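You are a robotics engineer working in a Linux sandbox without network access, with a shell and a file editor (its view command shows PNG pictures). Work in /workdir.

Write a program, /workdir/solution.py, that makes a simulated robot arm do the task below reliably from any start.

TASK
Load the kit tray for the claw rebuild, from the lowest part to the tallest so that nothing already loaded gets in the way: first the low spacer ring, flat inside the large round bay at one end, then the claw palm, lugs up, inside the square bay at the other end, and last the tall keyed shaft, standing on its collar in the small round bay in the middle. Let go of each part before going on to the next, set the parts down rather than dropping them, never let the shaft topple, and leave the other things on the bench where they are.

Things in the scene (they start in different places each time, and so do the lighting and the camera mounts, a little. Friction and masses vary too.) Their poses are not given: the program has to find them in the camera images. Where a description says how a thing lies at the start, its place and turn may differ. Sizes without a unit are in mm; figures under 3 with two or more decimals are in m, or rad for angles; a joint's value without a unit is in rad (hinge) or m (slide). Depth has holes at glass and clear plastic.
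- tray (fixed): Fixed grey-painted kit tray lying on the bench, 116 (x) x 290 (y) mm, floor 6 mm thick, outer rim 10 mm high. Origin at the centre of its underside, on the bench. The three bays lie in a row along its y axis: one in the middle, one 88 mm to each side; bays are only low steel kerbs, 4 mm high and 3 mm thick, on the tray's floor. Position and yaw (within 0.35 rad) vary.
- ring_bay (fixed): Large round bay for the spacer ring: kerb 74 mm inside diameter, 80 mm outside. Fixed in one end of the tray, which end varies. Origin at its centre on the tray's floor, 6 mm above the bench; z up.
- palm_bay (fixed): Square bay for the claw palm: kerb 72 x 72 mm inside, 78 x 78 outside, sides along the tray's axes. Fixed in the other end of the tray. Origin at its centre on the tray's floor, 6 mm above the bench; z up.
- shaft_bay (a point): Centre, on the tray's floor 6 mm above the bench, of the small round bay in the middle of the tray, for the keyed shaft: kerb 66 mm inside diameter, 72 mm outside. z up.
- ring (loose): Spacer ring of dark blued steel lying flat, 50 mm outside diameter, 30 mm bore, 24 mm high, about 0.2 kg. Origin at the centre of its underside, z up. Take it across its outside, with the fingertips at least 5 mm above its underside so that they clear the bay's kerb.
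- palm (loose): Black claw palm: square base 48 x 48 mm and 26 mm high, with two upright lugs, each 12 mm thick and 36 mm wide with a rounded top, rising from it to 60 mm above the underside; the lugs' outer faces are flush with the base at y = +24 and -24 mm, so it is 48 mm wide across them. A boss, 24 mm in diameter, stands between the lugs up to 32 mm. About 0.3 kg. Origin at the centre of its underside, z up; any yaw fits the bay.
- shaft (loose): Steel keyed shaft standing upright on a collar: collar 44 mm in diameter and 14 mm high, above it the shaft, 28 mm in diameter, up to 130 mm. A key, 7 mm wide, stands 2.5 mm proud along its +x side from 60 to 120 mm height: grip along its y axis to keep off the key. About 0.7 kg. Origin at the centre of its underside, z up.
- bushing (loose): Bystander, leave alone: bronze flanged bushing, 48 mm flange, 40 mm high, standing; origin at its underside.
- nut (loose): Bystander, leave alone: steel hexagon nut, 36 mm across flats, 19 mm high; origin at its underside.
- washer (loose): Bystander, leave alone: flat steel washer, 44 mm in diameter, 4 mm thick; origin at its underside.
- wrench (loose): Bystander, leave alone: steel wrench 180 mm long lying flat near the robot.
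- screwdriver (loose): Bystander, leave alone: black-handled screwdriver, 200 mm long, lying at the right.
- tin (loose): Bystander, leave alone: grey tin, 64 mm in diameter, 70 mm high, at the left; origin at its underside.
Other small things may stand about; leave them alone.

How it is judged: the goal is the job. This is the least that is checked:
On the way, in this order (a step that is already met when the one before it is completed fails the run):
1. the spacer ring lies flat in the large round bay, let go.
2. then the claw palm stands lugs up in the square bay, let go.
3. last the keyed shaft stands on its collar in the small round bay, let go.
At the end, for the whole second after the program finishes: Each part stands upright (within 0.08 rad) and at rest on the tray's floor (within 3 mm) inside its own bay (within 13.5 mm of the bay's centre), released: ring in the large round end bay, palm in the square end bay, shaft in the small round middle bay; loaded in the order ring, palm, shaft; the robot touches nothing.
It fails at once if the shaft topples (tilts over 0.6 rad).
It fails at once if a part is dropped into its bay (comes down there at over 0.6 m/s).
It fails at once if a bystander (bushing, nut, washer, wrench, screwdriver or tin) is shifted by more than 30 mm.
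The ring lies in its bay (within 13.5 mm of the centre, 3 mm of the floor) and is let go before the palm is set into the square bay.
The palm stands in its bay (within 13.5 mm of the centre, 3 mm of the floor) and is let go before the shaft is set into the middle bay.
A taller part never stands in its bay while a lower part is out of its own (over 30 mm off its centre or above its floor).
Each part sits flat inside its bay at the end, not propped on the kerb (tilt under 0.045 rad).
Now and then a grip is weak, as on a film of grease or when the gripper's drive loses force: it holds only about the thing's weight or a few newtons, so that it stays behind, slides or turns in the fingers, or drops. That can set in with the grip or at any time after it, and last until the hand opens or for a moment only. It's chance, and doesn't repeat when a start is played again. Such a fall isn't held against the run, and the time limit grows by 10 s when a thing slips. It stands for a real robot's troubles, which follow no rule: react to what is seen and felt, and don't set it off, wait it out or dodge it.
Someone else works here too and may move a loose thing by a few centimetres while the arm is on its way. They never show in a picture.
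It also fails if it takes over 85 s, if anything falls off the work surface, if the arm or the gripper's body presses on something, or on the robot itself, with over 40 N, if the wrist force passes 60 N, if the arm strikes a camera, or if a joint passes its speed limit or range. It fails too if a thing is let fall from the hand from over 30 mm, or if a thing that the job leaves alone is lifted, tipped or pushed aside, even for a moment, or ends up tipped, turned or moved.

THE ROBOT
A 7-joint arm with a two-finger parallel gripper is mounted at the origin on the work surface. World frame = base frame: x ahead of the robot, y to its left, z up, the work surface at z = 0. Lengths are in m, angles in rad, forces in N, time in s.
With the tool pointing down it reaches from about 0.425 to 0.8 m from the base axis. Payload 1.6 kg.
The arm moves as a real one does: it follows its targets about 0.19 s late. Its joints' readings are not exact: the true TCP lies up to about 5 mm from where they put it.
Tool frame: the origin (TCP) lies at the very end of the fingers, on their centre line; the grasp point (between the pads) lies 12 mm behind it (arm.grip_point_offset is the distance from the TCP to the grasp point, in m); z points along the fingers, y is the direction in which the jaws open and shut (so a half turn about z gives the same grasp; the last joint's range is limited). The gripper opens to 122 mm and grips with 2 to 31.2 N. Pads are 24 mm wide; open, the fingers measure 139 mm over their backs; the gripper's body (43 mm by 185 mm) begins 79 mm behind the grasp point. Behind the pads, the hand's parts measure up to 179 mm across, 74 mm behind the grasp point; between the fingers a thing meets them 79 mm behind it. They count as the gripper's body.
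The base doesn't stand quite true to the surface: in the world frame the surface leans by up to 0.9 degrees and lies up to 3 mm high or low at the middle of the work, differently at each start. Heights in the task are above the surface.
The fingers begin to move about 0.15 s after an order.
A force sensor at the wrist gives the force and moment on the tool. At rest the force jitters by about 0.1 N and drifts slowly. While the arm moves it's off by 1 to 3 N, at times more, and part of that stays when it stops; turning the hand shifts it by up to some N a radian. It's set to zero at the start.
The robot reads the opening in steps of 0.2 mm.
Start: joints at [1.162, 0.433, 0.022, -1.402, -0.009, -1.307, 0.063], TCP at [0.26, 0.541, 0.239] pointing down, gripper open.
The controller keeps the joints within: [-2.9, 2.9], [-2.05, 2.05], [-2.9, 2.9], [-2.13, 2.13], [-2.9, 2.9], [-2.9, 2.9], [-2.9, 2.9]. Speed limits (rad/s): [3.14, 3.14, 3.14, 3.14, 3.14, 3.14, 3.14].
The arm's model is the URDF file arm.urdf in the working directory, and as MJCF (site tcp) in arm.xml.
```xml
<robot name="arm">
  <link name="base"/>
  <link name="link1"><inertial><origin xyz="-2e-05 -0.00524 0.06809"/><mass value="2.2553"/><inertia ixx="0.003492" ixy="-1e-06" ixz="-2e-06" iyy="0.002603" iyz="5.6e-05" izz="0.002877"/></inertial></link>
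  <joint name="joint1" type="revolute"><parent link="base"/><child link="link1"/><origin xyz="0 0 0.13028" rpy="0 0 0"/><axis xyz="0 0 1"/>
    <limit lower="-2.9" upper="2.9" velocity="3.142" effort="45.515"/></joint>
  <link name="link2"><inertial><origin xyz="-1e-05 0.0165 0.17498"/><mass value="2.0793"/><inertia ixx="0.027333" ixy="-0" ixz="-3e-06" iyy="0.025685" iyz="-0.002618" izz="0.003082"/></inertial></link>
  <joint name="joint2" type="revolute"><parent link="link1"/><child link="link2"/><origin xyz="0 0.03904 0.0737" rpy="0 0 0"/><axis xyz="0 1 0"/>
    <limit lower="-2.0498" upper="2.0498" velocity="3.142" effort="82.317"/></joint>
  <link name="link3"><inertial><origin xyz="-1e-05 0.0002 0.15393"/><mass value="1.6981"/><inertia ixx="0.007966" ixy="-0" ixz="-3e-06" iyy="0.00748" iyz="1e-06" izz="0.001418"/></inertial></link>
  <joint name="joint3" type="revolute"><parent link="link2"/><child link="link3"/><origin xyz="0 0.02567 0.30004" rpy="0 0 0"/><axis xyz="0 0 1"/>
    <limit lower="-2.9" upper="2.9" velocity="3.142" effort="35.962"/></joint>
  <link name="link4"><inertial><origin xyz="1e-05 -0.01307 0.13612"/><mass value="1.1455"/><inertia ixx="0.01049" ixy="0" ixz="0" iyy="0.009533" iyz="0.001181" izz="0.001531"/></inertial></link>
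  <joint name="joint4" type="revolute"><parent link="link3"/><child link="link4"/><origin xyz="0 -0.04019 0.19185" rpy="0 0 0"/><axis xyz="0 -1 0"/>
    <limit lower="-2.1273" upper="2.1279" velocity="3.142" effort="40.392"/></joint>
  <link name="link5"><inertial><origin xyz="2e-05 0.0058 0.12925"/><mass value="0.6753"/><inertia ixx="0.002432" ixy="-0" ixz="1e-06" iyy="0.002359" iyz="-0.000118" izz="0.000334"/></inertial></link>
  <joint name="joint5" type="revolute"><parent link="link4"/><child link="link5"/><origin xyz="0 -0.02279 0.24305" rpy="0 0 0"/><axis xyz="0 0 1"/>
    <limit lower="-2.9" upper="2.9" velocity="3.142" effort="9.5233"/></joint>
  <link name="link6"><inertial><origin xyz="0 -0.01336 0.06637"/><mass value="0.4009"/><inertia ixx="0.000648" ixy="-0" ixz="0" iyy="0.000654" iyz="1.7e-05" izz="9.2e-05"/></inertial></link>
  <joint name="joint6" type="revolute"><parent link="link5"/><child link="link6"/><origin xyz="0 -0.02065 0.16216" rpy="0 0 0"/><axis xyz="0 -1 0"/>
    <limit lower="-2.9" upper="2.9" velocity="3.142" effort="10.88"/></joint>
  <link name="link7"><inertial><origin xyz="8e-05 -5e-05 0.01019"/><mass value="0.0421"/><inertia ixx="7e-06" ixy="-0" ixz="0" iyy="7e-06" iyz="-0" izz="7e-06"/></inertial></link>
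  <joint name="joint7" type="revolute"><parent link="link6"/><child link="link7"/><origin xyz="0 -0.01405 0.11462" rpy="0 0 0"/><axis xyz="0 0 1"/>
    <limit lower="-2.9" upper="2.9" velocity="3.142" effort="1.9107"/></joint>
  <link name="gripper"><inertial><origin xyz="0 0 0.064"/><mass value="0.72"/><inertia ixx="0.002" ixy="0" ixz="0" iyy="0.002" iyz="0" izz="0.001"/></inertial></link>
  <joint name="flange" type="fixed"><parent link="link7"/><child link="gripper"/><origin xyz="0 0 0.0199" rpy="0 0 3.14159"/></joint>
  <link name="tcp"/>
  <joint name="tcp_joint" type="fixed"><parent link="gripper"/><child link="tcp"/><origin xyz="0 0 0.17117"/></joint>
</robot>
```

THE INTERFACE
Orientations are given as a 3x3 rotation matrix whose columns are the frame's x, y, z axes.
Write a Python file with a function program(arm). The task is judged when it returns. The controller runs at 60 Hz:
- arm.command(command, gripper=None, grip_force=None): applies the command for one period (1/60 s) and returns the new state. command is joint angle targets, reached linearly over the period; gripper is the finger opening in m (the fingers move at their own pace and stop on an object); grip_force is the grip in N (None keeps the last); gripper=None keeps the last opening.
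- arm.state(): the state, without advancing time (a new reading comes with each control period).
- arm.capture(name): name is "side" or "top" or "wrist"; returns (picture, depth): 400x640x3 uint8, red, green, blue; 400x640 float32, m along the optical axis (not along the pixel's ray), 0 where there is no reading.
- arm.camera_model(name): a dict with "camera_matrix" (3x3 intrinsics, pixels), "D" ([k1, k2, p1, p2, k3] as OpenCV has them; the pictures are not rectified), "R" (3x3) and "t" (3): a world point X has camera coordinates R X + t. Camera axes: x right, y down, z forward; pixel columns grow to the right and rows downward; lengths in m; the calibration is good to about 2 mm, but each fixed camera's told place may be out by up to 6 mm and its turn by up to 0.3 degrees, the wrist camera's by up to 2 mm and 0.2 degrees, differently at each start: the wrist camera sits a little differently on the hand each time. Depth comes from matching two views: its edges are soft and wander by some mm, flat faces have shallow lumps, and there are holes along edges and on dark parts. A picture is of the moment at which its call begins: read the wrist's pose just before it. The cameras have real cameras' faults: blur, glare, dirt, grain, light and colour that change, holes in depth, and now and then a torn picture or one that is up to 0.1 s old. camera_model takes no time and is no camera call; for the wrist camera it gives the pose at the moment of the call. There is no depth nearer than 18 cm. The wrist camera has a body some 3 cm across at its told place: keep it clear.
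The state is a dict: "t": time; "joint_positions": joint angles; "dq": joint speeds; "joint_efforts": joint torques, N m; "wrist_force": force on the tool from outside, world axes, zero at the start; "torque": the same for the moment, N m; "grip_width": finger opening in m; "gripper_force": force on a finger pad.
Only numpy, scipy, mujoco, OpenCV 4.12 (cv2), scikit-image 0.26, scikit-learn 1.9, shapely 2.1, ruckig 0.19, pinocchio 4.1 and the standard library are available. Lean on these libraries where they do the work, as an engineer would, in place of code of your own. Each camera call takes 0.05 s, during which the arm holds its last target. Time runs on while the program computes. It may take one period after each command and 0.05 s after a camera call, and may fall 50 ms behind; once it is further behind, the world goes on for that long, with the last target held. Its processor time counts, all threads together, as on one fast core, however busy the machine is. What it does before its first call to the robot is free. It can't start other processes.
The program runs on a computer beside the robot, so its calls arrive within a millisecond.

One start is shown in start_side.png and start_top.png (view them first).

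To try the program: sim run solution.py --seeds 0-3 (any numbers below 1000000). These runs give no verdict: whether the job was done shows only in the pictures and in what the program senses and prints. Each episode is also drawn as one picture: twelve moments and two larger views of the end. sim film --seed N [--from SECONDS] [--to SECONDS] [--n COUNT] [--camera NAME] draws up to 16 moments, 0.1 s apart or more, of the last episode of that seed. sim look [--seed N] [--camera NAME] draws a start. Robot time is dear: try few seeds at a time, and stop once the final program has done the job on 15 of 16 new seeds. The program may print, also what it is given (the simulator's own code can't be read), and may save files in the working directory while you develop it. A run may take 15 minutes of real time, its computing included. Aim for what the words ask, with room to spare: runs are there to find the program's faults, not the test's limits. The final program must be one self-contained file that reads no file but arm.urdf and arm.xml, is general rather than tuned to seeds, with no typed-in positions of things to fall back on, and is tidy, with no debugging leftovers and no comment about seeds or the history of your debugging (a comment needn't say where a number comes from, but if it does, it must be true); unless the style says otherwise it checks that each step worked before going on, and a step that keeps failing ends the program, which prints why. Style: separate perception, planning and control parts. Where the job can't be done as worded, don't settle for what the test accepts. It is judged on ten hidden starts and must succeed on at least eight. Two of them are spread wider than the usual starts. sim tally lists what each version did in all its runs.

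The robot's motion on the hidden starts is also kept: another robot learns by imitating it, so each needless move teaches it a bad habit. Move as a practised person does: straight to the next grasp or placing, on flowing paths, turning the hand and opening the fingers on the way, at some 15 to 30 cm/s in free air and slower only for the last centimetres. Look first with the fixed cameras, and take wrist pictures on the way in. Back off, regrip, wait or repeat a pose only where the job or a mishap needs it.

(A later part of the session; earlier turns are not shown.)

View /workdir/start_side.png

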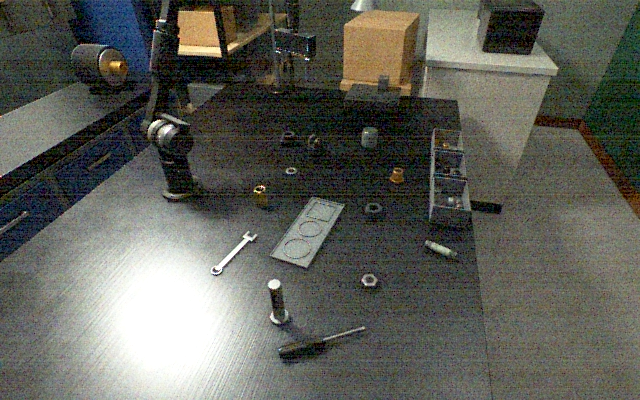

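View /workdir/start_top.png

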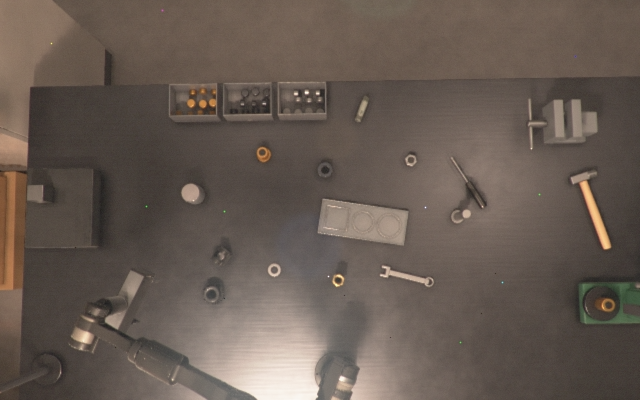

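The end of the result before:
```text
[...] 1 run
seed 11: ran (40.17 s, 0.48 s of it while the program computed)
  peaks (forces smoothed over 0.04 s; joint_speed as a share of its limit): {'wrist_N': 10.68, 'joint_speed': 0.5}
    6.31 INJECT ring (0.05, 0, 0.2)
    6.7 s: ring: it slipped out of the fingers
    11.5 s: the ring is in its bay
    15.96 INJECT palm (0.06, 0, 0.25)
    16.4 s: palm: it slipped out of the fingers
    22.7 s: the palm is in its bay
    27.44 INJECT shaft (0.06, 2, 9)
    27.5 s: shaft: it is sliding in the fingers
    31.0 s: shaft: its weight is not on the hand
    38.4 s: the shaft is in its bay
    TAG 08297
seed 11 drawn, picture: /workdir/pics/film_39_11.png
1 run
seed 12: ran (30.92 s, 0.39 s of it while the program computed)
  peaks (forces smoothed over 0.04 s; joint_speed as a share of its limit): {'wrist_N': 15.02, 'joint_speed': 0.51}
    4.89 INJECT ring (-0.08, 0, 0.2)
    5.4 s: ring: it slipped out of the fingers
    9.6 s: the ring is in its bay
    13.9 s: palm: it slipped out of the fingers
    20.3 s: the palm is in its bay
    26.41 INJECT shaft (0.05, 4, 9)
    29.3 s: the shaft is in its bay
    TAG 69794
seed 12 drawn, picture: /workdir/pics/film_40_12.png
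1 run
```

```bash
cd /workdir; python3 ev.py 08297 | awk '$1>26' | cut -c1-150 | grep -v -e key_ev -e '^ '; python3 ev.py 08297 27.3 32.4 5; echo; python3 ev.py 69794 12.9 14.5 3;  python3 ev.py 69794 | grep hang | tail -12; python3 sm.py 96884 08297 69794 >/dev/null; sim film --seed 11 --from 27.2 --to 32 --n 16 --camera wrist
```

View /workdir/d/a.png

```text
{'ring': array([ 583.4, -319.6,    0. ]), 'palm': array([513.3, 295.4,  96.8]), 'shaft': array([689.7, 107.7,   0. ])} [482.7 -48.2 163.1]
26.18 41 pick shaft True None 813ms tcp [696.6 107.6  72.7  -3.4] lvl 6.3 w 27.5
26.84 42 hang shaft 0.06579349651235956 None 7ms tcp [696.8 107.3  97.6  -3.5]  w 27.5
27.09 43 hang shaft 0.06542450257811684 None 3ms tcp [692.5 104.2 104.1  -3.7]  w 27.5
27.34 44 hang shaft 0.06513321033084418 None 8ms tcp [662.9  75.5 104.8  -5.6]  w 27.5
27.59 45 hang shaft 0.08996012993419114 None 7ms tcp [636.2  36.  118.3  -8.6]  w 27.9
27.94 45 approach shaft True None 17ms tcp [620.3  22.9 120.1  -9.6] lvl 5.7 w 27.9
28.16 45 release shaft None None 20ms tcp [615.7  21.8 120.6  -9.8] lvl 5.7 w 33.9
28.71 45 recover shaft None None 115ms tcp [616.3  18.2 162.5 -10.3] lvl 5.7 w 57.9
28.79 46 part shaft [620.   20.8   0. ] 0.050 0.96 12ms tcp [616.4  17.6 181.2 -10.4]  w 57.9
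29.04 47 part shaft [619.9  20.4   0. ] 0.048 0.96 8ms tcp [617.9  17.2 206.   -8.6]  w 57.9
29.29 48 part shaft [619.8  20.3   0. ] 0.063 0.96 3ms tcp [622.7  20.3 191.4  -4.9]  w 57.9
29.54 49 part shaft [620.2  20.4   0. ] 0.043 0.96 8ms tcp [619.9  20.8 151.7  -4.2]  w 57.9
30.18 49 approach shaft False None 338ms tcp [620.3  21.   79.5  -4. ] lvl 6.1 w 57.9
30.54 49 pick shaft True None 373ms tcp [620.4  21.5  72.5  -4. ] lvl 6.1 w 27.5
32.08 49 approach shaft False None 119ms tcp [620.5  21.1  69.7  -4. ] lvl 6.1 w 27.7
32.29 49 release shaft None None 22ms tcp [619.8  20.9  68.7  -4. ] lvl 6.1 w 34.4
33.14 49 recover shaft None None 250ms tcp [619.   18.1 163.2  -4.3] lvl 6.1 w 57.9
33.23 50 part shaft [619.4  19.5   0. ] 0.055 0.94 11ms tcp [619.4  18.2 181.8  -4.3]  w 57.9
33.48 51 part shaft [619.5  19.3   0. ] 0.062 0.95 8ms tcp [619.8  18.1 203.4  -2.6]  w 57.9
33.73 52 part shaft [619.7  19.1   0. ] 0.052 0.95 8ms tcp [621.7  19.2 187.1   0.9]  w 57.9
33.98 53 part shaft [620.   19.3   0. ] 0.037 0.96 11ms tcp [619.8  19.8 148.2   1.6]  w 57.9
34.59 53 approach shaft False None 350ms tcp [620.2  20.   79.2   1.8] lvl 6.1 w 57.9
34.96 53 pick shaft True None 390ms tcp [620.1  20.4  72.5   1.8] lvl 6.1 w 27.5
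35.59 54 hang shaft 0.0656626497609048 None 3ms tcp [620.9  20.2  97.7   1.7]  w 27.5
35.59 54 tray_pose  None 0.122 0.20 15ms tcp [620.9  20.2  97.7   1.7]  w 27.5
35.84 55 hang shaft 0.06461203541493063 None 4ms tcp [616.6  17.7 103.9   1.7]  w 27.5
35.84 55 tray_pose  [496.4 -46.3 161.7] 0.026 0.21 16ms tcp [616.6  17.7 103.9   1.7]  w 27.5
36.09 56 hang shaft 0.0252875716882074 None 3ms tcp [585.5 -17.9 103.6  -0.7]  w 27.5
36.09 56 tray_pose  [495.6 -46.4 161.5] 0.026 0.26 20ms tcp [585.5 -17.9 103.6  -0.7]  w 27.5
36.34 57 hang shaft 0.02586502923431856 None 8ms tcp [550.2 -42.8 104.1  -2.7]  w 27.5
36.34 57 tray_pose  [495.5 -46.2 161.5] 0.028 0.34 21ms tcp [550.2 -42.8 104.1  -2.7]  w 27.5
36.59 58 hang shaft 0.026123957088984833 None 3ms tcp [509.5 -48.4 104.6  -4.3]  w 27.5
36.59 58 tray_pose  [495.4 -45.9 161.3] 0.027 0.48 24ms tcp [509.5 -48.4 104.6  -4.3]  w 27.5
36.84 59 hang shaft 0.05771752406638513 None 3ms tcp [497.  -48.7  97.5  -5.4]  w 27.5
36.84 59 tray_pose  [495.4 -45.9 161.5] 0.025 0.57 35ms tcp [497.  -48.7  97.5  -5.4]  w 27.5
37.36 59 approach shaft True 0.025 0.57 761ms tcp [494.6 -46.9  78.4  -5.5] lvl 5.7 w 27.5
37.58 59 release shaft None None 22ms tcp [496.9 -46.5  77.9  -5.3] lvl 5.7 w 34.1
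38.46 60 part shaft [495.8 -48.5   0. ] 0.051 0.95 8ms tcp [495.1 -46.3 180.7  -5.5]  w 57.9
38.46 60 check_placed shaft None 0.051 0.95 127ms tcp [495.1 -46.3 180.7  -5.5] lvl 5.7 w 57.9
27.36 [641.   47.  105.9  -8. ] [662.9  75.5 104.8  -5.6] [-1.2  0.  -6.7] [ 0.6 -1.1  0.8] 27.5 31.0
27.44 [630.8  36.  111.9  -8.8] [654.1  61.5 106.3  -6.7] [-0.9  1.6 -6. ] [ 0.8 -0.   0.6] 27.5 31.0
27.52 [620.6  25.  123.3  -9.7] [645.4  47.3 110.8  -7.8] [-1.  -0.3 -3.8] [-10.4  -2.7   0.9] 27.9 2.0
27.66 [616.6  20.6 112.1 -10. ] [630.7  29.9 123.8  -9.2] [-0.8 -3.  -2.2] [-11.5  -2.5   1. ] 27.9 2.0
27.74 [616.6  20.6 112.1 -10. ] [625.4  23.7 124.6  -9.8] [-1.4  0.2  3.6] [ 4.5 -4.3  1.3] 27.9 2.0
27.82 [616.6  20.6 122.6 -10. ] [624.6  22.6 122.   -9.7] [0.5 2.  5.2] [ 28.2 -24.6   2.2] 27.9 2.0
27.91 [616.6  20.6 122.6 -10. ] [621.5  22.7 119.9  -9.6] [1.4 0.9 3.6] [ 11.  -27.5   2.2] 27.9 2.0
27.99 [616.6  20.6 122.6 -10. ] [618.6  23.  120.1  -9.6] [ 0.7  1.4 -0.3] [ -0.4 -25.7   0.7] 27.3 31.0
28.07 [616.6  20.6 122.6 -10. ] [615.8  22.7 119.8  -9.7] [-0.8  0.5 -0.3] [5.9 1.9 1.8] 27.3 31.0
28.16 [616.6  20.6 122.6 -10. ] [615.7  21.8 120.6  -9.8] [-0.3  0.5  1.2] [ 2.  -1.2  1.2] 33.9 0.0
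28.24 [616.6  20.6 123.3 -10. ] [615.4  20.7 121.3  -9.9] [-0.8  0.2  1.1] [1.4 1.6 1.5] 48.5 0.0
28.32 [616.6  20.6 127.9 -10. ] [615.3  19.6 121.6 -10. ] [-0.6  0.4  0.9] [ 1.1 -1.1  0.8] 56.3 0.0
28.41 [616.6  20.6 138.7 -10. ] [614.1  18.2 122.8 -10.1] [-0.7  0.3  0.2] [ 1.1 -1.   0.1] 57.7 0.0
28.49 [616.6  20.6 154.2 -10. ] [612.6  16.6 127.7 -10.3] [-0.6  1.4 -0. ] [1.3 1.  0.6] 57.9 0.0
28.57 [616.6  20.6 170.8 -10. ] [613.4  16.9 138.7 -10.3] [-1.3  0.6  0.6] [-0.3  1.   1. ] 57.9 0.0
28.66 [616.6  20.6 187.3 -10. ] [615.6  18.1 153.2 -10.3] [-1.   1.2 -0.5] [ 2.2 -0.1  1.4] 57.9 0.0
28.74 [616.6  20.6 202.8 -10. ] [616.2  18.  168.8 -10.3] [-0.1  0.8 -0.2] [2.1 0.3 0.8] 57.9 0.0
28.88 [617.3  20.7 210.1  -9. ] [616.8  17.3 191.9 -10.3] [ 0.1 -0.9  2. ] [1.1 0.3 0.3] 57.9 0.0
28.96 [618.1  20.7 207.7  -7.2] [617.1  17.  201.6  -9.9] [1.2 0.7 1. ] [0.8 0.2 1.1] 57.9 0.0
29.09 [619.2  20.6 192.3  -4.6] [617.9  17.7 205.8  -8.1] [-0.4  1.1  1. ] [ 0.4 -3.  -0.1] 57.9 0.0
29.18 [619.8  20.5 179.8  -4.1] [617.9  18.7 205.8  -6.6] [-1.6  0.7  1.2] [ 2.1 11.3  0.5] 57.9 0.0
29.31 [619.8  20.4 159.8  -4.1] [622.7  20.3 191.4  -4.9] [1.1 1.2 0.2] [ 1.7 -2.6  0.7] 57.9 0.0
29.39 [619.8  20.3 147.3  -4.1] [619.9  20.4 178.2  -4.5] [-0.   0.5  0.7] [1.  0.9 0.5] 57.9 0.0
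29.48 [619.8  20.3 134.8  -4.1] [619.7  20.7 164.6  -4.3] [0.6 0.4 1.2] [ 1.  -0.2  0.6] 57.9 0.0
29.61 [620.1  20.4 114.8  -4.1] [619.9  20.7 144.3  -4.2] [-0.  -0.5 -0.1] [ 0.7  0.8 -0.6] 57.9 0.0
29.69 [620.2  20.4 102.3  -4.1] [620.3  20.9 131.9  -4.1] [-0.5  0.2  0. ] [ 1.4 -0.1  0.7] 57.9 0.0
29.77 [620.2  20.4  91.6  -4.1] [620.3  21.  119.   -4.1] [0.1 1.2 1.3] [1.1 1.  0.2] 57.9 0.0
29.86 [620.2  20.4  84.6  -4.1] [620.5  21.  106.8  -4. ] [1.1 0.8 2.4] [ 0.8  0.4 -0.3] 57.9 0.0
29.94 [620.2  20.4  80.3  -4.1] [620.3  21.1  96.2  -4. ] [-1.   0.8  1.2] [0.7 0.  0.5] 57.9 0.0
30.02 [620.2  20.4  77.   -4.1] [620.2  21.   88.4  -4. ] [-0.9  0.7  1. ] [2.2 0.2 0.9] 57.9 0.0
30.11 [620.2  20.4  73.7  -4.1] [620.3  21.   83.   -4. ] [-0.6  1.   1. ] [ 2.6 -0.4  0.1] 57.9 0.0
30.19 [620.2  20.4  72.1  -4.1] [620.3  21.   78.7  -4. ] [-0.8  0.7  0.4] [ 1.6 -0.4  0.9] 57.9 0.0
30.27 [620.2  20.4  72.1  -4.1] [620.2  21.1  75.4  -4. ] [-0.9  0.4  0.5] [ 2.4 -0.6  0.8] 57.9 0.0
30.36 [620.2  20.4  72.1  -4.1] [620.2  21.   73.6  -4. ] [-0.9 -0.   1.2] [ 1.4 -0.4  0.4] 55.9 0.0
30.44 [620.2  20.4  72.1  -4.1] [620.3  21.   72.9  -4. ] [-0.8  0.5  1.2] [0.1 0.3 1.1] 42.8 0.0
30.52 [620.2  20.4  72.1  -4.1] [620.4  21.6  72.6  -4. ] [-0.2  3.6 -0.6] [15.9  3.5  0.9] 27.5 24.5
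30.61 [620.2  20.4  72.4  -4.1] [620.4  21.6  72.5  -4. ] [-0.4  0.4  1. ] [-7.3  1.   0.2] 27.5 31.0
30.69 [620.2  20.4  76.   -4.1] [620.4  21.6  72.5  -4. ] [-0.4  0.6  1.5] [7.1 1.3 0.3] 27.5 31.0
30.77 [620.2  20.4  84.3  -4.1] [620.4  21.6  72.5  -4. ] [-0.4  0.6  1.4] [ 6.8 -0.5  1.3] 27.7 13.6
30.86 [620.2  20.4  93.9  -4.1] [619.4  21.6  72.7  -4. ] [0.9 0.9 0.8] [  8.7 -26.2   1.3] 27.7 13.0
30.94 [620.2  20.4 100.6  -4.1] [615.6  21.4  76.1  -4. ] [-0.9  0.7 -1.9] [14.1 -0.4  0.4] 27.7 12.9
31.02 [620.2  20.4 102.5  -4.1] [616.8  21.3  85.1  -4. ] [ 0.1 -0.1  0.2] [4.9 1.  0.8] 27.7 12.9
31.11 [620.2  20.4  85.1  -4.1] [618.8  21.1  92.4  -4. ] [-0.7  1.   1.6] [3.3 3.7 0.9] 27.7 12.9
31.19 [620.2  20.4  85.1  -4.1] [619.1  21.1  91.2  -4. ] [-0.7  0.5  1.2] [4.1 2.4 1.1] 27.7 12.9
31.27 [620.2  20.4  85.1  -4.1] [620.9  21.   91.5  -4.1] [-1.2  1.   1.5] [ 1.2 19.5  0.7] 27.7 12.9
31.36 [620.2  20.4  84.5  -4.1] [622.   20.9  91.2  -4.1] [-1.1  0.3  1.9] [ 3.8 15.7  0.8] 27.7 12.9
31.44 [620.2  20.4  81.8  -4.1] [622.5  20.9  90.8  -4.1] [-0.9  0.8  1.7] [5.  5.5 0.6] 27.7 12.9
31.52 [620.2  20.4  78.9  -4.1] [622.8  20.9  89.2  -4.1] [-1.   0.9  3.2] [ 3.8 -0.8  1.4] 27.7 12.9
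31.61 [620.2  20.4  75.9  -4.1] [622.7  20.9  85.5  -4.1] [-0.1  0.4  2.9] [ 4.8 -0.4  1.2] 27.7 12.9
31.69 [620.2  20.4  73.   -4.1] [622.5  21.   81.5  -4.1] [-0.6  0.7  1.8] [ 4.9 -0.7  0.1] 27.7 12.9
31.77 [620.2  20.4  70.2  -4.1] [622.1  21.   77.7  -4.1] [-0.2  0.6  2.1] [ 6.7 -2.8  1. ] 27.7 12.9
31.86 [620.2  20.4  69.1  -4.1] [621.4  21.1  74.2  -4.1] [-0.8  1.1  2.4] [ 5.3 -2.1  1.6] 27.7 12.9
31.94 [620.2  20.4  69.1  -4.1] [620.8  21.1  71.4  -4.1] [-0.2  0.7  1.7] [ 7.8 -2.5  1.4] 27.7 12.9
32.02 [620.2  20.4  69.1  -4.1] [620.5  21.1  70.   -4. ] [0.1 1.2 2.1] [ 8.7 -1.7  0.2] 27.7 12.9
32.11 [620.2  20.4  69.1  -4.1] [620.5  21.1  69.5  -4. ] [-0.3  0.7  2.4] [ 6.  -2.1  0.3] 27.7 12.9
32.19 [620.2  20.4  69.1  -4.1] [620.4  21.1  69.3  -4. ] [-0.4  0.7  2.3] [ 9.  -1.9  0.3] 27.7 12.9
32.27 [620.2  20.4  69.1  -4.1] [620.   20.9  68.9  -4. ] [-0.4 -0.   0.8] [-0.4  0.3 -0.1] 31.8 0.0
32.36 [620.2  20.4  69.4  -4.1] [619.6  20.5  68.5  -4. ] [-0.2  0.1  1. ] [0.9 0.5 0.5] 45.8 0.0

12.91 [ 522.2 -311.9   16.3   65.1] [ 522.2 -312.2   22.7   65.1] [0.2 1.  1.7] [1.  0.6 0.6] 78.1 0.0
12.96 [ 522.2 -311.9   16.3   65.1] [ 522.1 -312.2   20.6   65.1] [-0.3  0.2  0.4] [ 1.7 -0.2  0.3] 78.1 0.0
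13.01 [ 522.2 -311.9   16.3   65.1] [ 522.  -312.1   19.1   65.1] [-0.   0.4  0.8] [1.5 0.2 0.3] 78.1 0.0
13.06 [ 522.2 -311.9   16.3   65.1] [ 522.1 -312.1   18.    65.1] [0.1 0.3 0.6] [ 0.8  0.3 -0.3] 77.2 0.0
13.11 [ 522.2 -311.9   16.3   65.1] [ 522.1 -312.2   17.4   65.1] [-0.   0.6  0.8] [ 0.3 -0.4  0.1] 71.4 0.0
13.16 [ 522.2 -311.9   16.3   65.1] [ 522.2 -312.2   17.1   65.1] [-0.5  0.2  0.8] [ 0.2  0.9 -0.6] 63.0 0.0
13.21 [ 522.2 -311.9   16.3   65.1] [ 522.2 -312.2   16.9   65.1] [-0.3  0.3  0.9] [0.7 0.7 0.5] 53.6 0.0
13.26 [ 522.2 -311.9   16.3   65.1] [ 522.1 -312.2   16.8   65.1] [-0.8  0.4  2.2] [ 2.3 -3.8  0.7] 47.9 31.0
13.31 [ 522.2 -311.9   16.6   65.1] [ 522.1 -312.2   16.8   65.1] [-0.7  0.6  1.8] [1.5 1.6 0.6] 47.9 31.0
13.36 [ 522.2 -311.9   18.1   65.1] [ 522.1 -312.2   16.8   65.1] [-0.8  0.8  1.7] [4.3 3.  0.4] 47.9 31.0
13.41 [ 522.2 -311.9   21.6   65.1] [ 522.1 -312.2   16.8   65.1] [-0.6  0.9  2. ] [ 3.2  2.8 -0.4] 47.9 31.0
13.46 [ 522.2 -311.9   27.3   65.1] [ 522.1 -312.2   16.8   65.1] [-0.4  0.5  1. ] [ 1.  -2.5 -0.6] 47.9 20.7
13.51 [ 522.2 -311.9   34.4   65.1] [ 522.1 -312.2   16.8   65.1] [-0.3  0.5  1.5] [ 0.5 -3.6 -0.4] 47.9 17.1
13.56 [ 522.2 -311.9   42.2   65.1] [ 521.5 -311.8   16.9   65.1] [ 1.4 -1.4 -0.7] [-13.4 -22.6   1. ] 47.9 16.8
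13.61 [ 521.8 -311.5   49.7   65.3] [ 518.  -309.8   18.8   65.1] [ 0.8  0.9 -2.8] [ 1.8 -0.8  1.2] 47.9 16.7
13.66 [ 520.7 -310.3   56.2   65.6] [ 515.1 -308.5   24.    65.1] [-3.3  0.3 -2.3] [ 9.  15.2 -0.1] 47.9 16.7
13.71 [ 518.4 -307.8   60.6   66.1] [ 515.7 -309.2   31.4   65.2] [-2.2 -0.7 -0.2] [2.9 7.9 0.2] 47.9 16.7
13.76 [ 515.4 -303.6   62.9   66.6] [ 517.7 -310.1   39.6   65.4] [ 0.5 -0.8 -1. ] [-1.8  0.3  0.2] 47.9 16.7
13.81 [ 512.3 -297.6   63.7   67.1] [ 519.3 -310.6   47.2   65.6] [ 1.  -1.  -0.4] [ -9.3 -15.2  -1.1] 47.9 16.7
13.86 [ 509.1 -289.9   63.8   67.6] [ 519.1 -309.7   54.    65.9] [-0.2 -0.5  1.7] [-4.7 -2.6 -0.2] 47.9 16.7
13.91 [ 506.  -280.5   63.8   68.1] [ 518.4 -307.4   59.4   66.2] [-0.1 -0.9  5.2] [-11.4 -13.8   0.4] 45.8 16.1
13.96 [ 504.9 -277.    61.2   68.2] [ 515.9 -302.5   63.5   66.6] [ 1.4 -0.6  1.6] [-6.6 -8.6  0.1] 26.8 0.0
14.01 [ 504.9 -277.    61.2   68.2] [ 511.9 -294.5   64.2   67.1] [0.9 0.6 1.3] [ 2.1 -0.   0.9] 10.1 0.0
14.06 [ 504.9 -277.    61.2   68.2] [ 508.4 -286.6   63.7   67.6] [0.8 0.  1.1] [6.8 8.8 1.5] 3.4 0.0
14.11 [ 504.9 -277.    61.2   68.2] [ 508.4 -280.6   63.    68.2] [0.6 1.  1.7] [4.7 1.2 0.8] 1.1 0.0
14.16 [ 504.9 -277.    61.2   68.2] [ 509.3 -275.4   62.6   68.6] [1.5 3.3 0.9] [ 19.9 -10.    1.5] 0.5 0.0
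14.21 [ 504.9 -277.    61.2   68.2] [ 508.2 -274.9   62.3   68.8] [1.4 1.1 0.7] [ 8.  -2.8  1.4] 0.5 0.0
14.26 [ 504.9 -277.    61.2   68.2] [ 506.4 -276.3   62.    68.6] [-0.1 -0.3  0.8] [-0.4  3.5  0.4] 0.5 0.0
14.31 [ 504.9 -277.    61.2   68.2] [ 505.1 -277.9   61.7   68.3] [-1.1 -0.9  1. ] [-5.1  2.2  1.1] 0.5 0.0
14.36 [ 504.9 -277.    61.2   68.2] [ 504.  -279.2   61.4   68.1] [-0.5 -0.8  0.5] [ 0.1  1.7 -0.5] 2.7 0.0
14.41 [ 504.9 -277.    61.2   68.2] [ 503.3 -280.    61.3   68. ] [-0.4 -0.5  0.9] [-3.7  4.4  0.4] 9.8 0.0
14.46 [ 504.9 -277.    61.2   68.2] [ 504.  -278.5   61.2   68. ] [0.5 0.9 0.6] [ 6. -1.  0.] 18.5 0.0
18.52 28 hang palm None None 7ms tcp [ 466.1 -119.9   66.    75.3]  w 47.9
18.77 29 hang palm None None 7ms tcp [454.2 -98.4  64.5  76.6]  w 47.9
19.02 30 hang palm None None 7ms tcp [ 450.5 -100.5   51.    77.2]  w 47.9
25.86 43 hang shaft 0.06703111598508663 None 7ms tcp [601.9 182.1  93.  -30.4]  w 27.5
26.11 44 hang shaft 0.06550865719029073 None 7ms tcp [601.5 179.5  98.7 -30.6]  w 27.5
26.36 45 hang shaft 0.06566401915908442 None 7ms tcp [586.  142.2  97.8 -33.4]  w 27.5
26.61 46 hang shaft 0.06569606643423459 None 7ms tcp [571.6  96.1  97.8 -37.4]  w 27.9
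26.86 47 hang shaft 0.059511744456932296 None 7ms tcp [555.5  55.6  97.7 -40.5]  w 27.9
27.11 48 hang shaft 0.05906084028974677 None 8ms tcp [534.9  22.4  97.8 -43.2]  w 27.9
27.36 49 hang shaft 0.059677391764358274 None 7ms tcp [497.7   3.9  98.5 -45.6]  w 27.9
27.61 50 hang shaft 0.05970898223166493 None 11ms tcp [471.5 -11.2  98.3 -48. ]  w 27.9
27.86 51 hang shaft 0.0658395038031689 None 7ms tcp [468.8 -13.9  89.2 -48.8]  w 27.9
picture: /workdir/pics/part_1_11.png
```

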